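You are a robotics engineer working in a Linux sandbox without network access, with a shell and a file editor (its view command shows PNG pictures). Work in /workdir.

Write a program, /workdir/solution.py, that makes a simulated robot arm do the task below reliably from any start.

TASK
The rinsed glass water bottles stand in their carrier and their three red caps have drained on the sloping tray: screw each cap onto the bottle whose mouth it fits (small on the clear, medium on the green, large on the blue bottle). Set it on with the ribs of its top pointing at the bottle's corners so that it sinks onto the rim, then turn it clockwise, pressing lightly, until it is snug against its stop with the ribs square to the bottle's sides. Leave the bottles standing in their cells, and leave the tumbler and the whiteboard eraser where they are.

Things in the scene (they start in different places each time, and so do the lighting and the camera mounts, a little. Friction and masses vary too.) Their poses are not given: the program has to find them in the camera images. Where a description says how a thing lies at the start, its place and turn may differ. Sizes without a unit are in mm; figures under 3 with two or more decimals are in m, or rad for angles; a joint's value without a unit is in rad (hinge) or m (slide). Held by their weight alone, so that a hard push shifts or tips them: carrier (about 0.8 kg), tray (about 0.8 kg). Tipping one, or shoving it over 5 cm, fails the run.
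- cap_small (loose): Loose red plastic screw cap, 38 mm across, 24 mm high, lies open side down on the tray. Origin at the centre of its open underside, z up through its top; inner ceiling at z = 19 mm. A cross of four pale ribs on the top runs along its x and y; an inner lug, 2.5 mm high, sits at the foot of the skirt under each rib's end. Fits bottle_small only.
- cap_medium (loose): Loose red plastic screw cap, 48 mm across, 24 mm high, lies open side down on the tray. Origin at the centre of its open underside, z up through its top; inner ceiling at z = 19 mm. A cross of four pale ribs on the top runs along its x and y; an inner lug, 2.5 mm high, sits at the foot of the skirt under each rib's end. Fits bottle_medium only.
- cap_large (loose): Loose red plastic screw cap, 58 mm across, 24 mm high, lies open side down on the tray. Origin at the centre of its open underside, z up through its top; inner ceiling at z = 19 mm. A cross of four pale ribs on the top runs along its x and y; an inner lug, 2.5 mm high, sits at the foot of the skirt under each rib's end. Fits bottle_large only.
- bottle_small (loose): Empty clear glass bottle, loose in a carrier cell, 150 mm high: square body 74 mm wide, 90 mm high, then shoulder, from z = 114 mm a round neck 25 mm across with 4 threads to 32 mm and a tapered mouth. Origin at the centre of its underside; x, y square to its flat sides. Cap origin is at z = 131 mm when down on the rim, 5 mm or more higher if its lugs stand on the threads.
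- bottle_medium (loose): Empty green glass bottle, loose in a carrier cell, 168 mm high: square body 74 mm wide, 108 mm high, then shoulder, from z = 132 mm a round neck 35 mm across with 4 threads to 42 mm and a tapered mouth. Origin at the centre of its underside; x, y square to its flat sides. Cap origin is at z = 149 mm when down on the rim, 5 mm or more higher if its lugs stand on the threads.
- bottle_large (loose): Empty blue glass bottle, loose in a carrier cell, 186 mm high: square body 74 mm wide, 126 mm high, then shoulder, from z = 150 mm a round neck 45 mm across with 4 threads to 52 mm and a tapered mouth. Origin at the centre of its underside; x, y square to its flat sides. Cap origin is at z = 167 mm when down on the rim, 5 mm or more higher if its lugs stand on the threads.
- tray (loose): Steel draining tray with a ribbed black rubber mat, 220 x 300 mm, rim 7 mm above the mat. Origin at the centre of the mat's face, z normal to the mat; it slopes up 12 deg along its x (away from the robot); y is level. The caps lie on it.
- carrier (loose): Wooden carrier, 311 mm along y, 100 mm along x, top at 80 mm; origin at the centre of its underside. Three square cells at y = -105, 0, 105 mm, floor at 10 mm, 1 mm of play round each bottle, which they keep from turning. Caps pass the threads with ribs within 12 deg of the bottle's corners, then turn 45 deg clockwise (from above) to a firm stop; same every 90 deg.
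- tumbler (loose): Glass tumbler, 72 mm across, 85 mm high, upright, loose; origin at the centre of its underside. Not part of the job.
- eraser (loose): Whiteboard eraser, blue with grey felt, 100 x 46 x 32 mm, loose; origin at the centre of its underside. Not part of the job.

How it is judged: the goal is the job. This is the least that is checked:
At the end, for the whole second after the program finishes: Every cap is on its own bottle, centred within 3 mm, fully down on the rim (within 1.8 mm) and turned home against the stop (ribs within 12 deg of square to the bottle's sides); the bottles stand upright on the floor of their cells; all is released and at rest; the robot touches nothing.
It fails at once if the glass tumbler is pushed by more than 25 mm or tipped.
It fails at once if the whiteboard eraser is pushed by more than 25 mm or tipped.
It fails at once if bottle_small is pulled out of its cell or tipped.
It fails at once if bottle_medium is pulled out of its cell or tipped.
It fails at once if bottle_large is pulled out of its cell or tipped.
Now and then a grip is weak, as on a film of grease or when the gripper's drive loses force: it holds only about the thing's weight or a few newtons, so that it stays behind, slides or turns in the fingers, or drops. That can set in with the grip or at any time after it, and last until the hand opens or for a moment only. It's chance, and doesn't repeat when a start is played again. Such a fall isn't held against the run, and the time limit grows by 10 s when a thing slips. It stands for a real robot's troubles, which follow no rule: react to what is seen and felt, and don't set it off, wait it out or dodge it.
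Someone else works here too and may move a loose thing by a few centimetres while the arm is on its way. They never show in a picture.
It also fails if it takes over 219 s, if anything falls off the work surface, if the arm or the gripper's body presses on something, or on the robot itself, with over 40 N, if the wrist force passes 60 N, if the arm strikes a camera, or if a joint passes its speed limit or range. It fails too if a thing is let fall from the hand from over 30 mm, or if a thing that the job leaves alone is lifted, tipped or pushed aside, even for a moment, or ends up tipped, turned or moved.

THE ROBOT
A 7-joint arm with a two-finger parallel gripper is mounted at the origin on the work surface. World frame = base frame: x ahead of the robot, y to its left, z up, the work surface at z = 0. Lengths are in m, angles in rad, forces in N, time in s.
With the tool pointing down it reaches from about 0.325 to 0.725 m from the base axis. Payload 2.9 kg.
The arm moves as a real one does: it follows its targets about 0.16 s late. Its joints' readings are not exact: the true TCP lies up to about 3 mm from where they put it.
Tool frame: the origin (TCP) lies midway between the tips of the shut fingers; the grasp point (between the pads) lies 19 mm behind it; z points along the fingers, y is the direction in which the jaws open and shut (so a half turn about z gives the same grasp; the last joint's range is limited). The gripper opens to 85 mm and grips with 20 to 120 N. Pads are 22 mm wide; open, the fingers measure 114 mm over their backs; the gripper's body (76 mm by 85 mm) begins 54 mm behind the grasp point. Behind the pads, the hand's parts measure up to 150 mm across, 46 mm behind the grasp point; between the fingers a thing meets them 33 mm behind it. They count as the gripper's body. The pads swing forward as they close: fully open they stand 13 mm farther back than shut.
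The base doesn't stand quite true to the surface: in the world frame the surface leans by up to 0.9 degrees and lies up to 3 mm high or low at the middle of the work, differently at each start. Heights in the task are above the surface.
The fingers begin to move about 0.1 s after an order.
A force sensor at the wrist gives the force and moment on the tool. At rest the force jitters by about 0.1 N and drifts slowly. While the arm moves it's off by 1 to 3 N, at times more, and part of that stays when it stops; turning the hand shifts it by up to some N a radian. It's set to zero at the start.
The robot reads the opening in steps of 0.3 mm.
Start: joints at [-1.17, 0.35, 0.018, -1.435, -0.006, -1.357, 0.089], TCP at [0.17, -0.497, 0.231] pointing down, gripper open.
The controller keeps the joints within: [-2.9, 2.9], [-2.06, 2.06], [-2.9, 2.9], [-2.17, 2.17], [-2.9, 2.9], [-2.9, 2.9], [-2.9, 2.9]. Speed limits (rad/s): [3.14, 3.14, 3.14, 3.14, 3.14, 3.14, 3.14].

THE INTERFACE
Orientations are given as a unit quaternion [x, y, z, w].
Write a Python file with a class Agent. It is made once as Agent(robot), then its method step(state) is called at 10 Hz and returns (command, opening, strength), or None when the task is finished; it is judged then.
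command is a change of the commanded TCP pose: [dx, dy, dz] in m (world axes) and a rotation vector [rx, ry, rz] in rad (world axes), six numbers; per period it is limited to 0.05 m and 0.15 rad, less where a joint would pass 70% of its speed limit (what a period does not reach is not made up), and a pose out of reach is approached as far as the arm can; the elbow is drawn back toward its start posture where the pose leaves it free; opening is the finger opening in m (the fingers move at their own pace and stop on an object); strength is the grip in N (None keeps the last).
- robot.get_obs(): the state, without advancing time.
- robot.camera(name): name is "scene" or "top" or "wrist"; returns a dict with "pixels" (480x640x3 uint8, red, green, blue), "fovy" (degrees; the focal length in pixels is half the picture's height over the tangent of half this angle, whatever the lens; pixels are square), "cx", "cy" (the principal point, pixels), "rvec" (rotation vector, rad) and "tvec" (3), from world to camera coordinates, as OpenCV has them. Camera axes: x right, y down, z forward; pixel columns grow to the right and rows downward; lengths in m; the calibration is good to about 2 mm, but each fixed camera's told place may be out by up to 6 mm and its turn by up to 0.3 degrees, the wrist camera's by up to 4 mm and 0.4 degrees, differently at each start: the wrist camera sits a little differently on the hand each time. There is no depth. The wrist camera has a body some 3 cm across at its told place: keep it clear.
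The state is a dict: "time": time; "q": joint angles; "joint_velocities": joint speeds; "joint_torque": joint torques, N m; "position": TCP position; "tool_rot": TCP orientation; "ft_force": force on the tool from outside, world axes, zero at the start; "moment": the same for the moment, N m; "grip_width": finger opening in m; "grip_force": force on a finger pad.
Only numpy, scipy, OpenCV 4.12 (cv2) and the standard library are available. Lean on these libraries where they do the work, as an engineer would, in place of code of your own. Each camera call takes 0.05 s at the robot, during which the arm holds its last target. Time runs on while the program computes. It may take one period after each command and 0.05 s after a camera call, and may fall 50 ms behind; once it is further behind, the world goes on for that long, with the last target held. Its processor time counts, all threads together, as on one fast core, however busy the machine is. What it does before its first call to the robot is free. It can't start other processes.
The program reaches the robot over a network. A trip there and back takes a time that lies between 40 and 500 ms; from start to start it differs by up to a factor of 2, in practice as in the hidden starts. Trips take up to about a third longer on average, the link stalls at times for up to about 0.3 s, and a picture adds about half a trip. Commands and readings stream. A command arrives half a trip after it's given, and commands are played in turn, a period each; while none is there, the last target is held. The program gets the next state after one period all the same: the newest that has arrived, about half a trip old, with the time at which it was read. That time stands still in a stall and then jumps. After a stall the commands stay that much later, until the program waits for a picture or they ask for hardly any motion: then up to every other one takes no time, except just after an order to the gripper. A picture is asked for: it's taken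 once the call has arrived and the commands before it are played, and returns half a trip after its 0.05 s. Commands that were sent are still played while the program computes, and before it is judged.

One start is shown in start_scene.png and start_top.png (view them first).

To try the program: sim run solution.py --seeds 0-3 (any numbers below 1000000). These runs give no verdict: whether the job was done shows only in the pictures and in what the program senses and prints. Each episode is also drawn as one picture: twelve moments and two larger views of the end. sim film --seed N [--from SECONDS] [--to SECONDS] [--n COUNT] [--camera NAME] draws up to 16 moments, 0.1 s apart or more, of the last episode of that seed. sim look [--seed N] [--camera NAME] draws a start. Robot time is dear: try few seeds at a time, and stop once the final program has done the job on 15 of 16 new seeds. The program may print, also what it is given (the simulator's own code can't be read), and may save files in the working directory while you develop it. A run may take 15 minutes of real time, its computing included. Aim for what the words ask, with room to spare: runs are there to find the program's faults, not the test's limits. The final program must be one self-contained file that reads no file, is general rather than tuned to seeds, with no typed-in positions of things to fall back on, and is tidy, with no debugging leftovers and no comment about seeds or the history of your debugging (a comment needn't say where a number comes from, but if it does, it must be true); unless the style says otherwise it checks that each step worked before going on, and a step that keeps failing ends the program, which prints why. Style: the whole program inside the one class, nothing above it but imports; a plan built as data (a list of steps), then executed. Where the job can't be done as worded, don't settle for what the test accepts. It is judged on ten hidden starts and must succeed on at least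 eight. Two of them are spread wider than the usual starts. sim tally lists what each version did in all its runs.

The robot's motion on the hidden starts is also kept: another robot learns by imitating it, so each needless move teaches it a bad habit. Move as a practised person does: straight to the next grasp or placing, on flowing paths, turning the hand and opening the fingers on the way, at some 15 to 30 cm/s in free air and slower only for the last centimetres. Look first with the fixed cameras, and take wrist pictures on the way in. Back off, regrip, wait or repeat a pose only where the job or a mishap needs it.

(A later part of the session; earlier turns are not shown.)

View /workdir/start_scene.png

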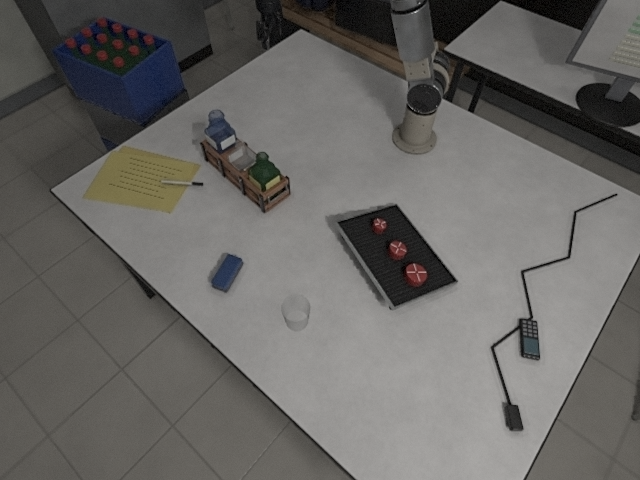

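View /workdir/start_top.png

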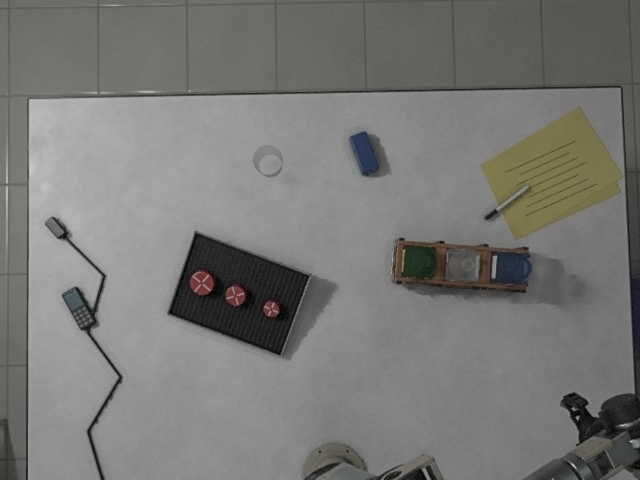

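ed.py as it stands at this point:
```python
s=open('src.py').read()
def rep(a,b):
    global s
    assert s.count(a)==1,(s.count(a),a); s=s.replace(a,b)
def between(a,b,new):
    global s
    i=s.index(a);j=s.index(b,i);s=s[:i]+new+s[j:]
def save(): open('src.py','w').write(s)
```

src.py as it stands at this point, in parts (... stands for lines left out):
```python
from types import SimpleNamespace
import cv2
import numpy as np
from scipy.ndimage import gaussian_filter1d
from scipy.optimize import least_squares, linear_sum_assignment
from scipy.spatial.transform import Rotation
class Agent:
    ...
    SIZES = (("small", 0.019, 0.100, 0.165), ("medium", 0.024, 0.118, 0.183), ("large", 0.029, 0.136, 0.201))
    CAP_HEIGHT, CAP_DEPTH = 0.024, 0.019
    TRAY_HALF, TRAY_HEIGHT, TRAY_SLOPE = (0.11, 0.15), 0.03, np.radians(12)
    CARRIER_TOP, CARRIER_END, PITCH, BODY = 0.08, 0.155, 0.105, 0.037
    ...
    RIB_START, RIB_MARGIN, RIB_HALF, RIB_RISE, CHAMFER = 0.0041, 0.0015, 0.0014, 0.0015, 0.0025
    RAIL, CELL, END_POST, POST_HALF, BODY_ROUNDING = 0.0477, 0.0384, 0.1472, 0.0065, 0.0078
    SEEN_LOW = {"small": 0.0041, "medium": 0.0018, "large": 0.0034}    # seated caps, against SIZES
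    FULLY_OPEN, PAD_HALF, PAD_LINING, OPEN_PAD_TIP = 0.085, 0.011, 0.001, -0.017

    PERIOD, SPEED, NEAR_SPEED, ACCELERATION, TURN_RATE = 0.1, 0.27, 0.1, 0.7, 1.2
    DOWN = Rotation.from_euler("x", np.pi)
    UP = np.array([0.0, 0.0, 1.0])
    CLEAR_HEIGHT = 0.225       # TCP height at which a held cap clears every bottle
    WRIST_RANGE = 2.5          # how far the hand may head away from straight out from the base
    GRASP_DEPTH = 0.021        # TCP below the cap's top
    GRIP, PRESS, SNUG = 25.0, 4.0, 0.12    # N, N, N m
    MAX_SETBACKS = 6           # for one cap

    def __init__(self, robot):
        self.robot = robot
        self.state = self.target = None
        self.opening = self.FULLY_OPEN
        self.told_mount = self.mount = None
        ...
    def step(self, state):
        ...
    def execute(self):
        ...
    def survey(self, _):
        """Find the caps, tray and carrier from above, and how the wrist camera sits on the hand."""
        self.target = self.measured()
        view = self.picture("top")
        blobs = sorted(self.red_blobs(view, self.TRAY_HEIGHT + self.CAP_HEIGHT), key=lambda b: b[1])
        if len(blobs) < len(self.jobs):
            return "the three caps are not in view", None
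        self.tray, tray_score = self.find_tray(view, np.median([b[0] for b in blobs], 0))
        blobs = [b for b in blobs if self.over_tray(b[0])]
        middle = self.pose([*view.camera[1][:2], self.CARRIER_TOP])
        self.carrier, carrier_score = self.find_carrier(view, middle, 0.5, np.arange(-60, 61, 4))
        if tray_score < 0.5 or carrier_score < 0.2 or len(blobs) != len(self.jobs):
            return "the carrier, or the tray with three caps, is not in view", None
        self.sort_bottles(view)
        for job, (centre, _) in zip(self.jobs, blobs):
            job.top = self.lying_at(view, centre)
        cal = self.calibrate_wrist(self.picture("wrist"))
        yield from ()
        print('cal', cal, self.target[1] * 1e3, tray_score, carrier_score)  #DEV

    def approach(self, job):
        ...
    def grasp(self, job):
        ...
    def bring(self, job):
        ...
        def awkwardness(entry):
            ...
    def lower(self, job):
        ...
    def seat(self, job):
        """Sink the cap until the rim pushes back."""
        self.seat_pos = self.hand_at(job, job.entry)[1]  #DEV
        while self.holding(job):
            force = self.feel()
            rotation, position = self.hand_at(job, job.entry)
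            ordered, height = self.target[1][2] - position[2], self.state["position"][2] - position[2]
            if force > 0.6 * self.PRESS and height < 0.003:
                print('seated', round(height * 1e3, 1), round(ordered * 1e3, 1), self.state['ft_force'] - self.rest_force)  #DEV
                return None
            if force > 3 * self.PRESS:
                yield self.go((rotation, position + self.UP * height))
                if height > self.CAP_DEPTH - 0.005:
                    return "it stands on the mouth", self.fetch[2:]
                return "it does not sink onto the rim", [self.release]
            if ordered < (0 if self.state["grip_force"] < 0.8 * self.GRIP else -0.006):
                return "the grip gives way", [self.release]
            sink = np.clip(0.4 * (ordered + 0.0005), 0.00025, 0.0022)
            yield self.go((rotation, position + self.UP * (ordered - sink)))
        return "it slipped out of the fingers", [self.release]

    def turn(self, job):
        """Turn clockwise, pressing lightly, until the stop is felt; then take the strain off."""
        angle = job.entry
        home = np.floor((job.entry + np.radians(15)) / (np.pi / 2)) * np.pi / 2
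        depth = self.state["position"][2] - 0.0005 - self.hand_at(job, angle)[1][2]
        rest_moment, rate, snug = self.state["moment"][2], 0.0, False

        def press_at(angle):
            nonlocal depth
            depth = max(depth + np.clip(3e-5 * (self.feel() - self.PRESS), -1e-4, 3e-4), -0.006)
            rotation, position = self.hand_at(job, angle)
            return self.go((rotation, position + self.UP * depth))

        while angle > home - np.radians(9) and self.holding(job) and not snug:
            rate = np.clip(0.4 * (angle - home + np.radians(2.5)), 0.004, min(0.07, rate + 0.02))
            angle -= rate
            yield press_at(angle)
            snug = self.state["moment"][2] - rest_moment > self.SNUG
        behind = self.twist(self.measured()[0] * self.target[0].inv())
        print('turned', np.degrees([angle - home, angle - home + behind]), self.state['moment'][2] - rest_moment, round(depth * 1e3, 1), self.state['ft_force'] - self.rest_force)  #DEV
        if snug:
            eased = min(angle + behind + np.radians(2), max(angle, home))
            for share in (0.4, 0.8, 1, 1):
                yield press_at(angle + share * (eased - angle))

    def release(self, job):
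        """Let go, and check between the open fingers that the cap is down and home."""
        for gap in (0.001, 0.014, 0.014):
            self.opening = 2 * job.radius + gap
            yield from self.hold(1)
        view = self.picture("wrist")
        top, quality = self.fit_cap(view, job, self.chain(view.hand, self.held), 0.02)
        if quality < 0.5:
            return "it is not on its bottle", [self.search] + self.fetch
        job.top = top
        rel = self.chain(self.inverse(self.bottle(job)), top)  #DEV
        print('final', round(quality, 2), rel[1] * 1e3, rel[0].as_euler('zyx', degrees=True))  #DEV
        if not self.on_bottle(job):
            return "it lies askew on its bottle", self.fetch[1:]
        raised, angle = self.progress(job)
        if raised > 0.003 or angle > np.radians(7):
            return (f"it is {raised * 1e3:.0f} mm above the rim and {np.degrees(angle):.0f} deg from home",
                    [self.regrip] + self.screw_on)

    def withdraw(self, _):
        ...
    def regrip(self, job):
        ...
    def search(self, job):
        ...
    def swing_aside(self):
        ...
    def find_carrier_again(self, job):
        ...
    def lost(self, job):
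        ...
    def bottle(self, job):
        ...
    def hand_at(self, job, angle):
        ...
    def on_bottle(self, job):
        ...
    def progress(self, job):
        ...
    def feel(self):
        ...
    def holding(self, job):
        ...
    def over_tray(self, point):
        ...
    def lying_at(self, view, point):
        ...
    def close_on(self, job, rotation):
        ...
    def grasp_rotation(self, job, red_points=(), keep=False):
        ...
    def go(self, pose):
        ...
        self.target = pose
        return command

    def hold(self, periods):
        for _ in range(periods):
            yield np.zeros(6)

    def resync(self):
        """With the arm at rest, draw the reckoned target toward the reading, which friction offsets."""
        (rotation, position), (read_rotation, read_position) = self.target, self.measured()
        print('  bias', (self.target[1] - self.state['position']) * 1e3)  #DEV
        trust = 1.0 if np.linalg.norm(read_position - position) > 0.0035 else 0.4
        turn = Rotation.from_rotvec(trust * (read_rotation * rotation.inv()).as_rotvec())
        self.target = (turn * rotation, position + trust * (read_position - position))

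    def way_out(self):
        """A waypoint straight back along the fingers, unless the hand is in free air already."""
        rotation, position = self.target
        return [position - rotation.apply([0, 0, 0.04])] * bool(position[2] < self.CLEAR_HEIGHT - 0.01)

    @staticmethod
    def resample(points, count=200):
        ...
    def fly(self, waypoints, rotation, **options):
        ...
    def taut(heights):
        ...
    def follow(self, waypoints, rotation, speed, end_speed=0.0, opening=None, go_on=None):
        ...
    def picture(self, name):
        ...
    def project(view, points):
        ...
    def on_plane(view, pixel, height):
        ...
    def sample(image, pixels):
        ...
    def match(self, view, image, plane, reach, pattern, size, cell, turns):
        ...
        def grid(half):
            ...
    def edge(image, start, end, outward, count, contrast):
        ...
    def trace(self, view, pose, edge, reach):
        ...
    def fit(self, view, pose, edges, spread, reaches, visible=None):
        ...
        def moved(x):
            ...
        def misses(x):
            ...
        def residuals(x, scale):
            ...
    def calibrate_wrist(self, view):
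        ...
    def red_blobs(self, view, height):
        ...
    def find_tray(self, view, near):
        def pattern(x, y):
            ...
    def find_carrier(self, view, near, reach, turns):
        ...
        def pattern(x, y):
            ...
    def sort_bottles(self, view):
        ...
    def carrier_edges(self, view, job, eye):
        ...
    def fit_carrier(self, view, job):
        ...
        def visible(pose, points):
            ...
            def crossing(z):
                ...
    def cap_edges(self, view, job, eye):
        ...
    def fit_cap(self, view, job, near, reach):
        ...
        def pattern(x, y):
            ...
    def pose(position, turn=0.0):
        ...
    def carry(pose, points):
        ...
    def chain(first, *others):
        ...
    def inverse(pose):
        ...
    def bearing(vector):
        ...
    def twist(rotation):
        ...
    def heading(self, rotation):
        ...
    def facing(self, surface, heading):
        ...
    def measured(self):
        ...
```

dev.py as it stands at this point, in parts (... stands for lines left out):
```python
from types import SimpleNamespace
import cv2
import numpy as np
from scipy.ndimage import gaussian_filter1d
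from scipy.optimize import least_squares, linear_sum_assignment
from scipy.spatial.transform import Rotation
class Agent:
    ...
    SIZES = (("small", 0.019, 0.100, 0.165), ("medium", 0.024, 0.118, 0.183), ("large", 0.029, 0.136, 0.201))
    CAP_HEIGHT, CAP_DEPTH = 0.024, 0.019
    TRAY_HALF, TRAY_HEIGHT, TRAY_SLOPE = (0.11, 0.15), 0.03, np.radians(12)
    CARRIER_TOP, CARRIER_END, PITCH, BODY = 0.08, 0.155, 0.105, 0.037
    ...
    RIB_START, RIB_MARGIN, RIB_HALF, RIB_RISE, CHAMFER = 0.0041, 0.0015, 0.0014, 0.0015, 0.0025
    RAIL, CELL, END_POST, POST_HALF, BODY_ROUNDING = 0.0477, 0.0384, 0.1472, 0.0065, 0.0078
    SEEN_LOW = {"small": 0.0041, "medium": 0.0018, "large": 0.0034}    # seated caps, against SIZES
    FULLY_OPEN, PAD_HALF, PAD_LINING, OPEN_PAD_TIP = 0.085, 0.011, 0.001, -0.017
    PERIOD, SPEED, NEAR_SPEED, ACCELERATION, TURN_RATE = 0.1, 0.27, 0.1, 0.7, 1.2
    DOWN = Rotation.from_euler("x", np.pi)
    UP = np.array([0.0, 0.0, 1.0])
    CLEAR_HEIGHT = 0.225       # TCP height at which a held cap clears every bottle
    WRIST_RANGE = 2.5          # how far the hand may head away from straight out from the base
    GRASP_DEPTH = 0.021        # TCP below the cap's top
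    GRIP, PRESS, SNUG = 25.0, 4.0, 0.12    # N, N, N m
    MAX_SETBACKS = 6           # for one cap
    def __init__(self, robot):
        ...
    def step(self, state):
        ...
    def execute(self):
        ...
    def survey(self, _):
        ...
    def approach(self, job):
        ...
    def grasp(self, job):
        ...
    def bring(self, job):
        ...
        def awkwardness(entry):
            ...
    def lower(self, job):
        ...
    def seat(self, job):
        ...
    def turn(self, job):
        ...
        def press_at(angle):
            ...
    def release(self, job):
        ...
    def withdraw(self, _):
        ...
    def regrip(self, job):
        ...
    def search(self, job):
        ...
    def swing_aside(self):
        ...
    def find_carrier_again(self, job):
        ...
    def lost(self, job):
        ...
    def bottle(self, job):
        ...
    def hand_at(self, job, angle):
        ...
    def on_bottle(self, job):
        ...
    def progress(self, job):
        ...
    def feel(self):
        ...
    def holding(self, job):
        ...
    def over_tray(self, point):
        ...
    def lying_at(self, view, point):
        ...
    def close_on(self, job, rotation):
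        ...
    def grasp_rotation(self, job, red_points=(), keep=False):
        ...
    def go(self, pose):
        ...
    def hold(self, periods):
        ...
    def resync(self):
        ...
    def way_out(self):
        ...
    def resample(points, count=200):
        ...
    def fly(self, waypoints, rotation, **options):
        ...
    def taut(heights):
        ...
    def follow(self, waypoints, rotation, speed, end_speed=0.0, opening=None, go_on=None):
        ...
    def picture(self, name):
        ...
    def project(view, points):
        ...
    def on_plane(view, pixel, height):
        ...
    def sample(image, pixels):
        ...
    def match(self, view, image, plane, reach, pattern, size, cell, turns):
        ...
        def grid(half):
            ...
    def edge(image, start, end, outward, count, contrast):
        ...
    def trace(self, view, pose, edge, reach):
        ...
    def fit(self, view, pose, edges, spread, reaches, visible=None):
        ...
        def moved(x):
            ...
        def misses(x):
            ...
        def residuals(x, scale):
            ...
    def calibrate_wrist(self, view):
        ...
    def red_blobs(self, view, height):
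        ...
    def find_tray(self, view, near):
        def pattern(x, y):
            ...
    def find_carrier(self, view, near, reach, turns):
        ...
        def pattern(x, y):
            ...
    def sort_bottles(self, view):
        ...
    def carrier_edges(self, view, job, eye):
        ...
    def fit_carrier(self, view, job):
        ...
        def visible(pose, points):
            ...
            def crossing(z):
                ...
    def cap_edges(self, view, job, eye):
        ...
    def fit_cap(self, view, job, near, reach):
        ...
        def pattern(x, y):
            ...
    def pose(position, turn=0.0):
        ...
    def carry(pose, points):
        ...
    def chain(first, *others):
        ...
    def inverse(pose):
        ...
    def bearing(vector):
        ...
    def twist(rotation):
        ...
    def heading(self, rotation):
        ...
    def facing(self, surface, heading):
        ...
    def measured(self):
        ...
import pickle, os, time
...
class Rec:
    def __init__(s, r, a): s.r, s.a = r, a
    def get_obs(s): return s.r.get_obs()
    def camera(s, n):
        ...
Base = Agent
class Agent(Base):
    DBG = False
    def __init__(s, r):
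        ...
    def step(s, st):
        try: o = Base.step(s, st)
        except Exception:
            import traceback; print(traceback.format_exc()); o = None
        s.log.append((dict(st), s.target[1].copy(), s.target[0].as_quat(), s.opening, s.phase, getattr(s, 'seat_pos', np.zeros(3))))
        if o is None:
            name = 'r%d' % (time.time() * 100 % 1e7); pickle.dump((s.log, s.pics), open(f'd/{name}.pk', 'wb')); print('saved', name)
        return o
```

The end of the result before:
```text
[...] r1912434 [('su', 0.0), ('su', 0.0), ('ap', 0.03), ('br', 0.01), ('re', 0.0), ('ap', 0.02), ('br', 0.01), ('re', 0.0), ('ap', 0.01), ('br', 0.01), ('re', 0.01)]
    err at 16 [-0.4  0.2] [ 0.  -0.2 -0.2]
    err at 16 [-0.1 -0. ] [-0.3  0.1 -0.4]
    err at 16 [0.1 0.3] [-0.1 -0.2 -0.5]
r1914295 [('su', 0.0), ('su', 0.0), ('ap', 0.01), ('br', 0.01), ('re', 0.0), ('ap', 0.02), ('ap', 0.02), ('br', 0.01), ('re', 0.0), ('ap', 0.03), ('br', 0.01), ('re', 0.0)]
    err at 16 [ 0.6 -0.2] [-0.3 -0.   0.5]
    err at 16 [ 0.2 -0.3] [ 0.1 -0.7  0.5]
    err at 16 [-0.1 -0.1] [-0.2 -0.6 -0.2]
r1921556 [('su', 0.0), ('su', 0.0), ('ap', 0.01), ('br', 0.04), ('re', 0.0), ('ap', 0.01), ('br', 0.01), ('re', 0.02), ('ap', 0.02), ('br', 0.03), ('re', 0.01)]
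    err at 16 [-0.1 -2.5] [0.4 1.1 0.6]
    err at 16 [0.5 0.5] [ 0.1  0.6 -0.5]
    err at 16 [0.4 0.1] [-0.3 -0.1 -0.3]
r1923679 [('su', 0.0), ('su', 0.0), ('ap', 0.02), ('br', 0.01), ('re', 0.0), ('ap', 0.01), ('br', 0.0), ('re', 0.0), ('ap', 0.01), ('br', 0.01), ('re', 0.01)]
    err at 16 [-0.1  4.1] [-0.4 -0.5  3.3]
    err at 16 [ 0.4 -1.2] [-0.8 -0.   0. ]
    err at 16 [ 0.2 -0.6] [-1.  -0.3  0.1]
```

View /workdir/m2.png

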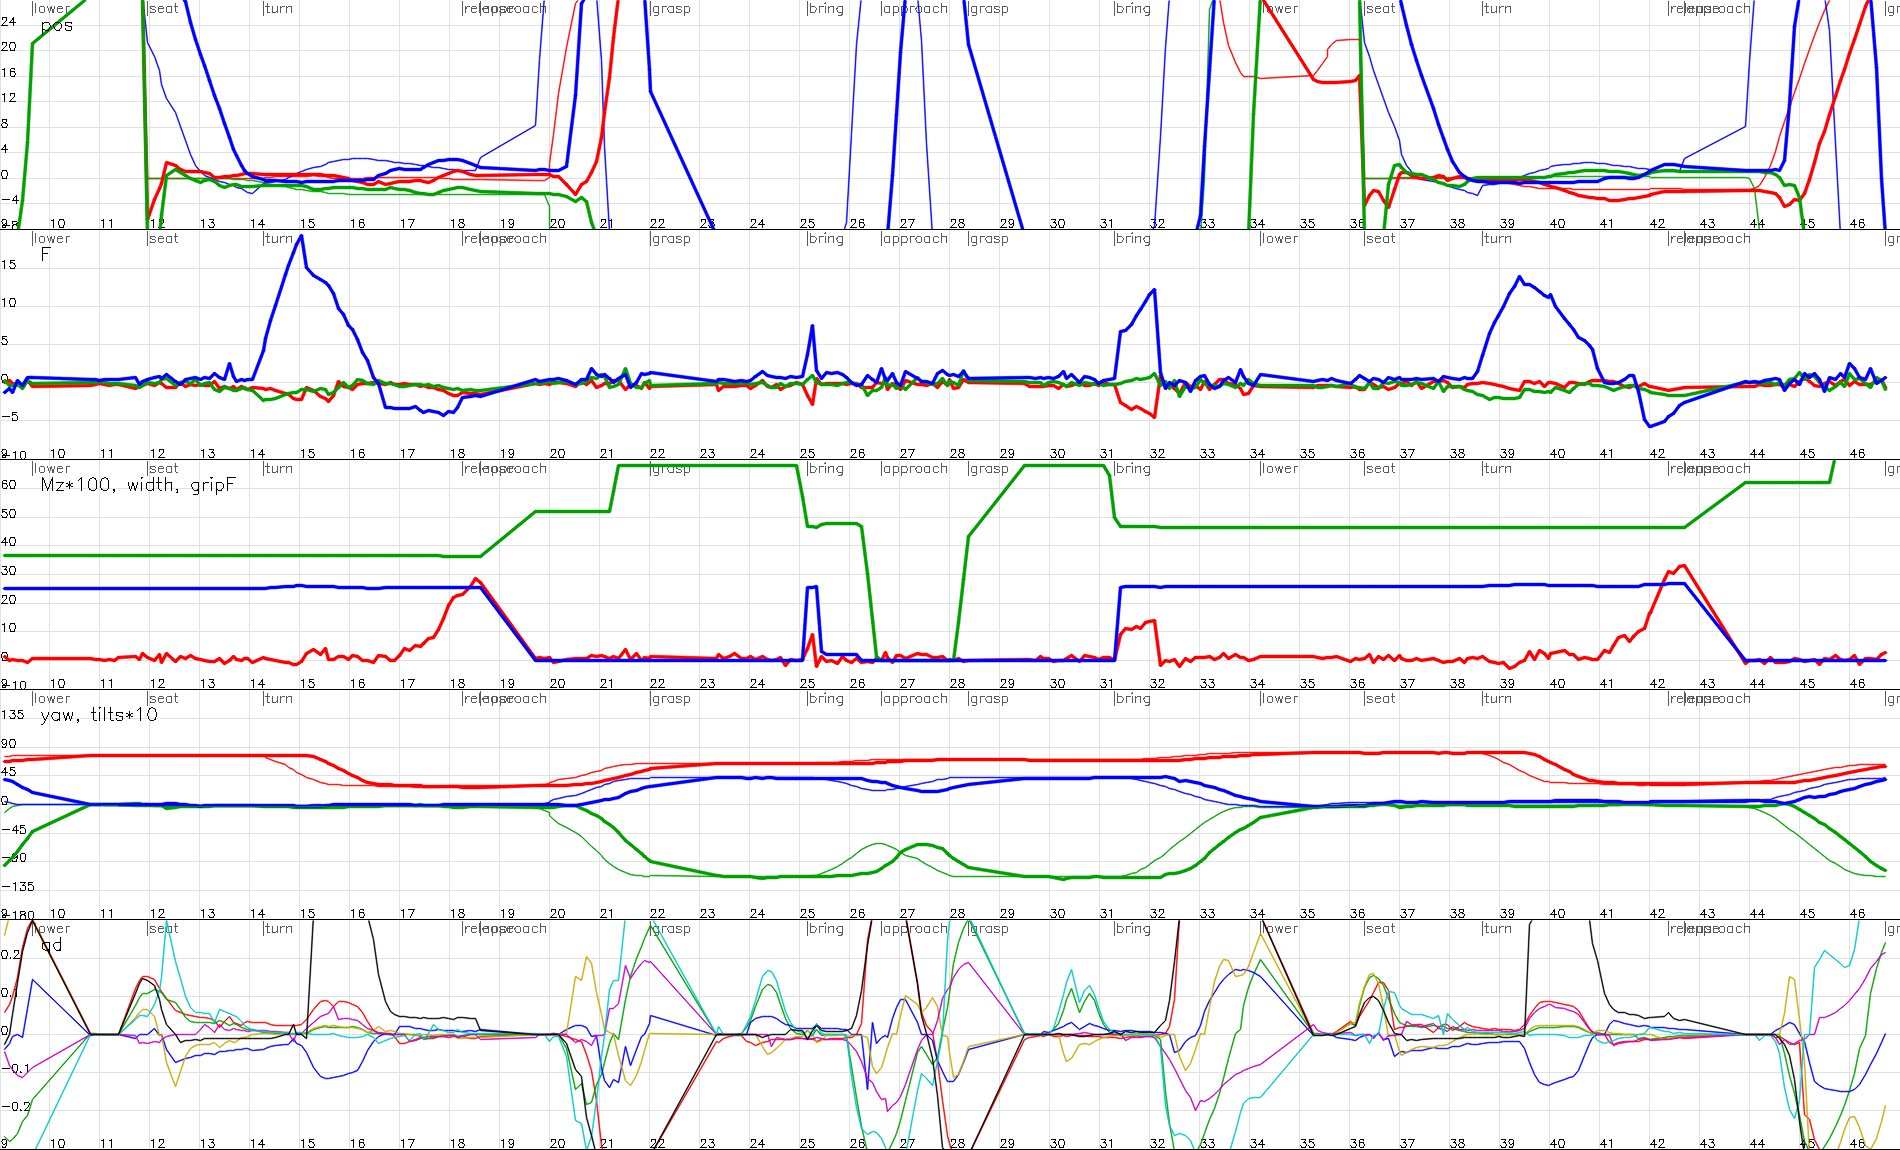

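```bash
cd /workdir; python3 - <<'E'
from ed import *
import ed
rep('''    CLEAR_HEIGHT = 0.225 ''','''    START = np.array([0.17, -0.497, 0.231])    # the arm's first target; friction offsets its reading
    CLEAR_HEIGHT = 0.225 ''')
rep('''        self.target = self.measured()
        view = self.picture("top")''','''        self.target = (self.facing(Rotation.identity(), self.heading(self.measured()[0])), self.START)
        self.resync()
        view = self.picture("top")''')
between('    def resync(','    def way_out','''    def resync(self):
        """With the arm at rest, correct the reckoned target if the arm could not get there."""
        print('  bias', (self.target[1] - self.state['position']) * 1e3)  #DEV
        if np.linalg.norm(self.target[1] - self.state["position"]) > 0.012:
            self.target = self.measured()

''')
rep('''        while self.holding(job):
            force = self.feel()
''','''        above_mouth = self.state["position"][2] > self.hand_at(job, job.entry)[1][2] + self.CAP_DEPTH
        while self.holding(job):
            force = self.feel()
''')
rep('''            if force > 0.6 * self.PRESS and height < 0.003:''','''            if above_mouth and height < self.CAP_DEPTH + 0.001:
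                # Sinking slowly in free air, the arm follows closely: what it is off now is real.
                above_mouth = False
                miss = (self.state["position"] - self.target[1]) * [1, 1, 0]
                print('  miss', miss * 1e3)  #DEV
                if np.linalg.norm(miss) > 0.002:
                    self.target = (self.target[0], self.target[1] + miss)
            if force > self.TOUCH and height < 0.003:''')
rep("force > 3 * self.PRESS","force > self.BLOCKED")
rep("    GRIP, PRESS, SNUG = 25.0, 4.0, 0.12    # N, N, N m\n","    GRIP, TOUCH, PRESS, BLOCKED = 25.0, 2.2, 6.0, 10.0    # N\n    SNUG, JAMMED = 0.1, 0.3    # N m\n")
between('        depth = self.state["position"][2] - 0.0005','    def release','''        depth = rim = self.state["position"][2] - self.hand_at(job, angle)[1][2]
        rest_moment, rate = self.state["moment"][2], 0.0

        def press_at(angle):
            nonlocal depth
            depth = np.clip(depth + 3e-5 * (self.feel() - self.PRESS), rim - 0.003, rim + 0.0005)
            rotation, position = self.hand_at(job, angle)
            return self.go((rotation, position + self.UP * depth))

        while angle > home - np.radians(9) and self.holding(job):
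            rate = np.clip(0.4 * (angle - home + np.radians(2.5)), 0.004, min(0.07, rate + 0.02))
            angle -= rate
            yield press_at(angle)
            reached = angle + self.twist(self.measured()[0] * self.target[0].inv())
            limit = self.SNUG if reached < home + np.radians(8) else self.JAMMED
            if self.state["moment"][2] - rest_moment > limit:
                print('turned', np.degrees([angle - home, reached - home]), round((depth - rim) * 1e3, 1), self.state['ft_force'] - self.rest_force)  #DEV
                eased = reached + np.radians(2)
                for share in (0.4, 0.8, 1, 1):
                    yield press_at(angle + share * (eased - angle))
                return

''')
save()
E
python3 - <<'E'
s=open('/workdir/dev.part').read()
s=s.replace("        if o is None:\n","""        if o is None:
            for ph in ('grasp', 'bring', 'seat', 'turn'):
                F = np.array([l[0]['ft_force'] for l in s.log if l[4] == ph] or [np.zeros(3)]); print(ph, 'Fz %.1f..%.1f lat %.1f' % (F[:, 2].min(), F[:, 2].max(), np.hypot(*F[:, :2].T).max()), end='; ')
            t0 = None; w = False
            for l in s.log:
                g, t = l[0]['grip_force'], l[0]['time']
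                if l[3] > 0: t0 = None; w = False
                elif t0 is None and g > 0: t0 = t
                elif t0 and g < 20 and not w and t > t0 + .15: w = True; print('WEAK at %.1f +%.1f g=%.1f' % (t, t - t0, g), end='; ')
            print()
""")
open('/workdir/dev.part','w').write(s)
E
cat src.py dev.part > dev.py; sim run dev.py --seeds 10-15 | grep -v 'bias\|drawn\|printed'
```

```text
seed 10: ran (67.7 s, 0.44 s of it while the program computed)
  peaks (forces smoothed over 0.04 s; joint_speed as a share of its limit): {'wrist_N': 20.49, 'joint_speed': 0.43}
    cal 1.0 [ 170. -497.  231.] 0.9411376714706421 0.6064090728759766
    cap small 0.92 [0.16 2.54 6.24] [634.93 251.04  58.26]
    held 0.83 [  0.24   0.28 -19.63] [-0.19  0.03 -0.17] carrier 0.97 [ 4.37  0.48 -0.24] [ 651.04 -150.77   79.76] [-8.66 -0.07  0.43]
      miss [0.23 1.02 0.  ]
    seated 1.1 -1.7 [0.09 0.53 2.83]
    turned [-6.69 -4.05] 0.5 [-2.34  0.99 20.33]
    final 0.95 [0.74 0.07 1.22] [0.81 0.46 0.23]
    cap medium 0.94 [0.83 3.05 7.84] [556.8  391.95  60.27]
    held 0.85 [ -0.86   0.17 -19.11] [ 0.1   0.04 -0.23] carrier 0.82 [-2.67 -0.94 -1.4 ] [ 648.99 -150.41   78.36] [-8.81 -0.08  0.49]
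      miss [0.44 3.47 0.  ]
    seated -0.0 -2.5 [0.7  3.81 2.49]
    turned [-3.48 -1.9 ] 0.5 [2.6  0.51 6.34]
    final 0.89 [-1.33 -8.14  0.65] [ 0.27  0.39 -0.28]
    35.9 s, medium cap: it lies askew on its bottle.
    held 0.88 [-12.9   -1.07 -16.18] [ 0.32 -0.15  2.72] carrier 0.76 [-6.3  -6.91 -1.53] [ 645.84 -150.03   76.83] [-6.34  0.22  1.98]
      miss [-0.41 -5.1   0.  ]
    seated -1.7 -4.0 [ 0.23 -0.28  3.52]
    turned [-2.79  0.88] 0.5 [-3.07 -0.2  16.55]
    final 0.84 [ 1.08  3.34 -0.04] [91.7   0.13 -0.03]
    cap large 0.9 [-0.16  2.41  7.49] [595.34 321.28  59.76]
    held 0.83 [  1.38   0.26 -19.64] [ 0.07 -0.09 -0.13] carrier 0.98 [4.3  1.36 4.65] [ 648.65 -149.01   81.47] [-6.22  0.08  1.11]
      miss [2.15 6.36 0.  ]
    seated 1.7 -1.2 [1.03 3.37 4.28]
    turned [-4.39 -2.24] 0.1 [ 1.98 -0.87  0.24]
    final 0.84 [-2.62 -5.79  0.57] [-1.08  0.11 -0.09]
    All three caps are screwed on.
    grasp Fz -0.6..13.1 lat 1.2; bring Fz -5.9..8.7 lat 4.4; seat Fz -1.0..1.7 lat 2.7; turn Fz -1.2..20.2 lat 6.2; 
    saved r1944479
seed 11: ran (56.13 s, 0.16 s of it while the program computed)
  peaks (forces smoothed over 0.04 s; joint_speed as a share of its limit): {'wrist_N': 22.18, 'joint_speed': 0.39}
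    cal 1.0 [ 170. -497.  231.] 0.9042050838470459 0.612776517868042
    cap small 0.94 [ 9.74  7.61 -1.56] [554.17 129.74  52.32]
    held 0.91 [  0.16   0.3  -18.49] [ 0.01  0.08 -0.41] carrier 0.94 [ 7.24  1.15 -1.33] [ 464.23 -312.09   78.67] [-11.21   0.23   0.18]
      miss [0.45 0.56 0.  ]
    seated -0.3 -2.7 [-1.51  0.62  3.1 ]
    turned [-6.23 -3.98] 0.5 [-3.06  1.02 17.7 ]
    final 0.87 [2.25 1.13 0.17] [ 1.18  0.01 -0.08]
    cap medium 0.94 [ 9.9   7.95 -2.05] [606.61 188.34  52.38]
    held 0.88 [  0.29   0.17 -18.47] [-0.21 -0.05 -0.23] carrier 1.0 [ 3.48 -1.12 -0.97] [ 465.08 -312.19   77.7 ] [-11.2   -0.33   0.19]
      miss [0.34 0.16 0.  ]
    seated -0.1 -2.7 [-0.82  0.81  3.85]
    turned [-5.77 -3.42] 0.5 [-3.56  3.31 22.19]
    final 0.88 [ 2.77 -0.    0.93] [-90.23   0.03  -0.19]
    cap large 0.95 [ 8.93  6.72 -0.4 ] [495.65  63.01  53.08]
    held 0.79 [  0.08   0.1  -19.91] [-0.16 -0.31 -0.21] carrier 0.92 [ 2.53 -1.83  1.26] [ 465.75 -312.18   78.96] [-11.07  -0.23  -0.16]
      miss [ 0.78 -0.08  0.  ]
    seated 0.9 -1.7 [-0.11  0.6   4.83]
    turned [-3.48 -1.07] 0.5 [ 1.97 -2.7   6.89]
    final 0.83 [-0.63  1.32  1.95] [-90.33   0.15   0.11]
    All three caps are screwed on.
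    grasp Fz -0.6..0.8 lat 1.3; bring Fz -1.4..7.7 lat 3.9; seat Fz -0.7..1.9 lat 1.6; turn Fz 2.9..21.9 lat 5.5; 
    saved r1941422
seed 12: ran (63.0 s, 0.84 s of it while the program computed)
  peaks (forces smoothed over 0.04 s; joint_speed as a share of its limit): {'wrist_N': 19.25, 'joint_speed': 0.54}
    cal 1.0 [ 170. -497.  231.] 0.9230815768241882 0.6402537822723389
    cap small 0.93 [-0.62 -5.45  4.5 ] [ 519.96 -210.45   58.86]
    held 0.85 [ -1.6    0.48 -19.17] [ 0.21 -0.05  0.31] carrier 0.87 [-1.55 -2.43 -0.17] [500.99 272.49  79.83] [-8.17  0.09  0.06]
      miss [0.07 0.19 0.  ]
    seated -0.1 -2.2 [ 0.91 -1.08  3.26]
    turned [-4.39 -2.39] 0.5 [-3.26 -3.92 12.89]
    final 0.81 [-1.32  4.65  0.11] [ 1.84  0.29 -0.  ]
    cap medium 0.94 [ 0.43 -4.09  4.74] [493.33 -45.23  58.12]
    held 0.9 [ -1.52   0.46 -19.94] [-0.1   0.11  0.09] carrier 0.98 [3.66 4.98 0.36] [503.2  272.05  80.2 ] [-8.18 -0.05  0.22]
      miss [0.1  0.13 0.  ]
    seated -0.4 -3.0 [-1.22 -0.22  2.9 ]
    turned [-4.16 -2.24] 0.5 [-0.19 -0.4   9.08]
    final 0.96 [ 0.38  0.78 -0.12] [2.   0.21 0.03]
    cap large 0.94 [ 0.78 -4.19  5.46] [ 507.16 -126.59   59.27]
    held 0.8 [ -2.     0.46 -19.4 ] [ 0.13 -0.04  0.27] carrier 1.0 [-2.    0.23 -1.21] [499.22 272.4   78.98] [-8.18 -0.19  0.12]
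      miss [ 3.66 -4.63  0.  ]
    seated 0.7 -2.0 [ 1.1  -3.21  3.22]
    turned [-3.48 -1.37] 0.5 [ 1.34 -2.1   7.57]
    final 0.88 [-5.64  6.5   0.38] [4.35 0.59 0.11]
    50.3 s, large cap: it lies askew on its bottle.
    held 0.84 [ -0.62   0.95 -16.61] [ 6.81 -5.82  6.93] carrier 0.7 [-82.04  27.43   1.48] [420.34 293.49  80.46] [-41.74   0.19  -0.28]
    53.9 s, large cap: the carrier has been moved.
    held 0.22 [  4.04   0.36 -12.46] [-0.14  0.01 35.49] carrier 0.68 [-27.42  27.76  -2.63] [392.92 321.24  77.83] [-68.05  -0.45   0.01]
    56.0 s, large cap: it does not show clearly in the hand.
    held 0.22 [  6.38  -0.89 -15.09] [-0.02 -0.05 38.95] carrier 0.7 [-27.44  27.72  -2.62] [392.9  321.21  77.84] [-68.07  -0.3   -0.04]
    57.4 s, large cap: it does not show clearly in the hand.
    held 0.18 [  5.83  -0.45 -14.7 ] [ 0.01  0.02 38.46] carrier 0.68 [-27.51  27.74  -2.56] [392.84 321.22  77.9 ] [-68.08  -0.26  -0.04]
    58.7 s, large cap: it does not show clearly in the hand.
    held 0.23 [  6.32  -0.79 -15.17] [-0.03 -0.04 39.11] carrier 0.69 [-27.54  27.7   -2.6 ] [392.8  321.19  77.86] [-68.08  -0.32  -0.03]
    60.1 s, large cap: it does not show clearly in the hand.
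    held 0.23 [  6.29  -0.79 -15.1 ] [-0.03 -0.04 39.07] carrier 0.69 [-27.57  27.7   -2.58] [392.77 321.19  77.88] [-68.08  -0.31  -0.03]
    Giving up, large cap: it does not show clearly in the hand.
    grasp Fz -0.3..15.8 lat 4.6; bring Fz -11.6..17.3 lat 5.5; seat Fz -0.7..1.8 lat 2.8; turn Fz 3.1..15.5 lat 6.3; WEAK at 51.7 +0.2 g=13.2; 
    saved r1943634
seed 13: ran (63.19 s, 0.45 s of it while the program computed)
  peaks (forces smoothed over 0.04 s; joint_speed as a share of its limit): {'wrist_N': 19.01, 'joint_speed': 0.25}
    cal 1.0 [ 170. -497.  231.] 0.9271323084831238 0.405488520860672
    cap small 0.95 [-4.06 -1.71  1.81] [ 526.09 -259.28   55.31]
    held 0.92 [ -4.62   0.55 -19.47] [ 0.05  0.04 -0.84] carrier 0.93 [-3.24 -0.07  2.29] [545.58 149.03  82.29] [-6.05  0.03 -0.04]
      miss [0.08 0.3  0.  ]
    seated -0.8 -3.2 [ 3.03 -1.7   2.43]
    turned [-5.31 -2.91] 0.5 [-4.89 -2.17 13.59]
    final 0.94 [-0.18  3.11 -0.67] [8.63 0.47 0.08]
    19.7 s, small cap: it is -1 mm above the rim and 9 deg from home.
    seated 1.8 -0.5 [-0.09 -0.34  7.15]
    turned [-5.12 -3.05] -0.4 [ 0.03 -0.75  1.88]
    final 0.97 [ 1.55 -0.51  0.23] [0.58 0.17 0.07]
    cap medium 0.96 [-3.35 -0.86  2.73] [ 550.02 -177.87   56.24]
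    held 0.86 [ -1.92   0.37 -19.63] [-0.11  0.01  0.  ] carrier 0.98 [ 0.47  2.54 -0.02] [544.54 148.49  81.6 ] [-5.94  0.29  0.84]
      miss [0.32 0.59 0.  ]
    seated -1.3 -4.2 [-1.4  -1.15  2.72]
    turned [-4.39 -1.87] 0.5 [-0.2  -0.36 11.61]
    final 0.89 [ 0.31  2.22 -0.54] [-89.68   0.16  -0.05]
    cap large 0.98 [-4.27 -1.96  2.51] [ 502.67 -341.61   56.07]
    held 0.87 [ -1.24   0.34 -19.76] [ 0.18  0.13 -0.11] carrier 0.99 [1.07 1.35 1.15] [543.54 148.53  82.75] [-5.92  0.31  0.93]
      miss [ 0.58 -0.03  0.  ]
    seated -1.8 -4.2 [-0.46 -1.41  2.95]
    turned [-4.39 -2.32] 0.5 [-1.3  -1.49 11.06]
    final 0.9 [-0.05  3.29 -1.28] [ 0.09  0.14 -0.16]
    All three caps are screwed on.
    grasp Fz -0.2..1.5 lat 1.4; bring Fz -1.0..11.9 lat 3.4; seat Fz -0.2..2.4 lat 3.9; turn Fz 2.4..16.1 lat 4.9; 
    saved r1943140
seed 14: ran (59.0 s, 0.35 s of it while the program computed)
  peaks (forces smoothed over 0.04 s; joint_speed as a share of its limit): {'wrist_N': 19.45, 'joint_speed': 0.35}
    cal 1.0 [ 170. -497.  231.] 0.9507766366004944 0.5246394276618958
    cap small 0.96 [ 2.08 -2.24  3.78] [ 482.24 -203.68   56.66]
    held 0.82 [  0.76   0.35 -19.75] [-0.04 -0.07  0.18] carrier 0.9 [ 1.87 -3.38 -1.79] [610.45 289.09  78.21] [ 7.63 -0.06  0.17]
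      miss [ 0.57 -0.37  0.  ]
    seated 0.4 -1.7 [-0.17 -1.07  2.26]
    final 0.87 [-1.25  1.25  0.52] [-87.16  -0.06  -0.08]
    cap medium 0.97 [ 1.75 -2.99  4.14] [ 407.78 -361.13   57.46]
    held 0.85 [ -1.5    0.26 -20.7 ] [-0.05 -0.1   0.33] carrier 0.97 [1.13 0.84 0.66] [612.02 289.15  78.87] [ 7.62 -0.57  0.32]
      miss [ 0.79 -0.82  0.  ]
    32.1 s, medium cap: the grip gives way.
    final 0.88 [-0.64 -0.69 -0.65] [-43.75   0.04  -0.  ]
    33.0 s, medium cap: it is -1 mm above the rim and 46 deg from home.
    seated -2.5 -5.2 [-0.41 -0.14  2.64]
    turned [-3.94 -1.91] 0.5 [ 0.13 -0.62 12.36]
    final 0.85 [1.13 1.13 0.59] [-88.55   0.09  -0.01]
    cap large 0.97 [ 2.09 -2.3   4.94] [ 446.51 -278.77   57.98]
    held 0.88 [ -1.43   0.21 -19.39] [ 0.03 -0.22  0.13] carrier 0.91 [2.56 0.79 2.52] [613.61 289.39  80.73] [ 7.61 -0.42  0.32]
      miss [ 1.24 -0.05  0.  ]
    seated 0.4 -1.5 [-1.39 -1.46  2.37]
    turned [-3.71 -1.63] 0.5 [ 0.05 -0.92 11.58]
    final 0.87 [0.59 1.86 1.04] [-89.77   0.1   -0.01]
    All three caps are screwed on.
    grasp Fz -0.6..0.6 lat 1.4; bring Fz -2.1..6.9 lat 3.1; seat Fz -1.0..1.0 lat 1.3; turn Fz -1.4..15.1 lat 2.4; WEAK at 25.8 +0.4 g=12.3; 
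    saved r1954412
seed 15: ran (60.02 s, 0.3 s of it while the program computed)
  peaks (forces smoothed over 0.04 s; joint_speed as a share of its limit): {'wrist_N': 21.4, 'joint_speed': 0.34}
    cal 1.0 [ 170. -497.  231.] 0.9242209792137146 0.4753519296646118
    cap small 0.9 [2.81 1.13 0.84] [606.98 145.68  54.09]
    held 0.88 [  0.35   0.23 -19.77] [ 0.23 -0.01  0.42] carrier 0.91 [ 3.19 -0.37 -5.37] [ 477.52 -260.86   74.63] [-11.1   -0.34   1.13]
      miss [0.15 0.24 0.  ]
    seated 0.4 -2.5 [-0.67 -0.4   3.42]
    turned [-4.85 -2.6 ] 0.5 [ 0.28  0.52 17.33]
    final 0.95 [1.94 0.24 1.41] [1.02 0.22 0.15]
    cap medium 0.91 [3.2  1.61 2.51] [642.49 308.61  55.89]
    held 0.88 [ -0.6    0.12 -21.28] [ 0.23 -0.07  0.31] carrier 0.99 [ 1.93 -1.33  0.95] [ 478.77 -262.05   75.57] [-11.06  -0.74   1.39]
      miss [0.18 0.2  0.  ]
    seated -0.2 -3.0 [-0.16 -0.08  2.98]
    turned [-4.62 -2.8 ] 0.5 [ 0.23 -0.4  14.11]
    final 0.79 [-0.24 -0.73  0.87] [-1.32  0.36  0.06]
    cap large 0.88 [4.82 1.05 2.97] [624.78 224.29  56.03]
    held 0.88 [  1.18   0.1  -20.57] [0.2  0.14 0.25] carrier 0.99 [-4.54  1.33 -2.43] [ 476.15 -260.25   73.15] [-10.97  -0.2    1.47]
      miss [0.97 0.33 0.  ]
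    seated 1.7 -2.0 [-0.76  0.58  4.2 ]
    turned [-4.16 -2.51] 0.5 [ 2.28 -1.43  9.55]
    final 0.88 [-0.33 -1.68  2.16] [-1.61 -0.15 -0.26]
    All three caps are screwed on.
    grasp Fz -0.3..1.1 lat 0.8; bring Fz -1.2..5.9 lat 2.4; seat Fz -0.6..1.4 lat 1.7; turn Fz 3.3..21.9 lat 3.7; 
    saved r1954973
6 run
```

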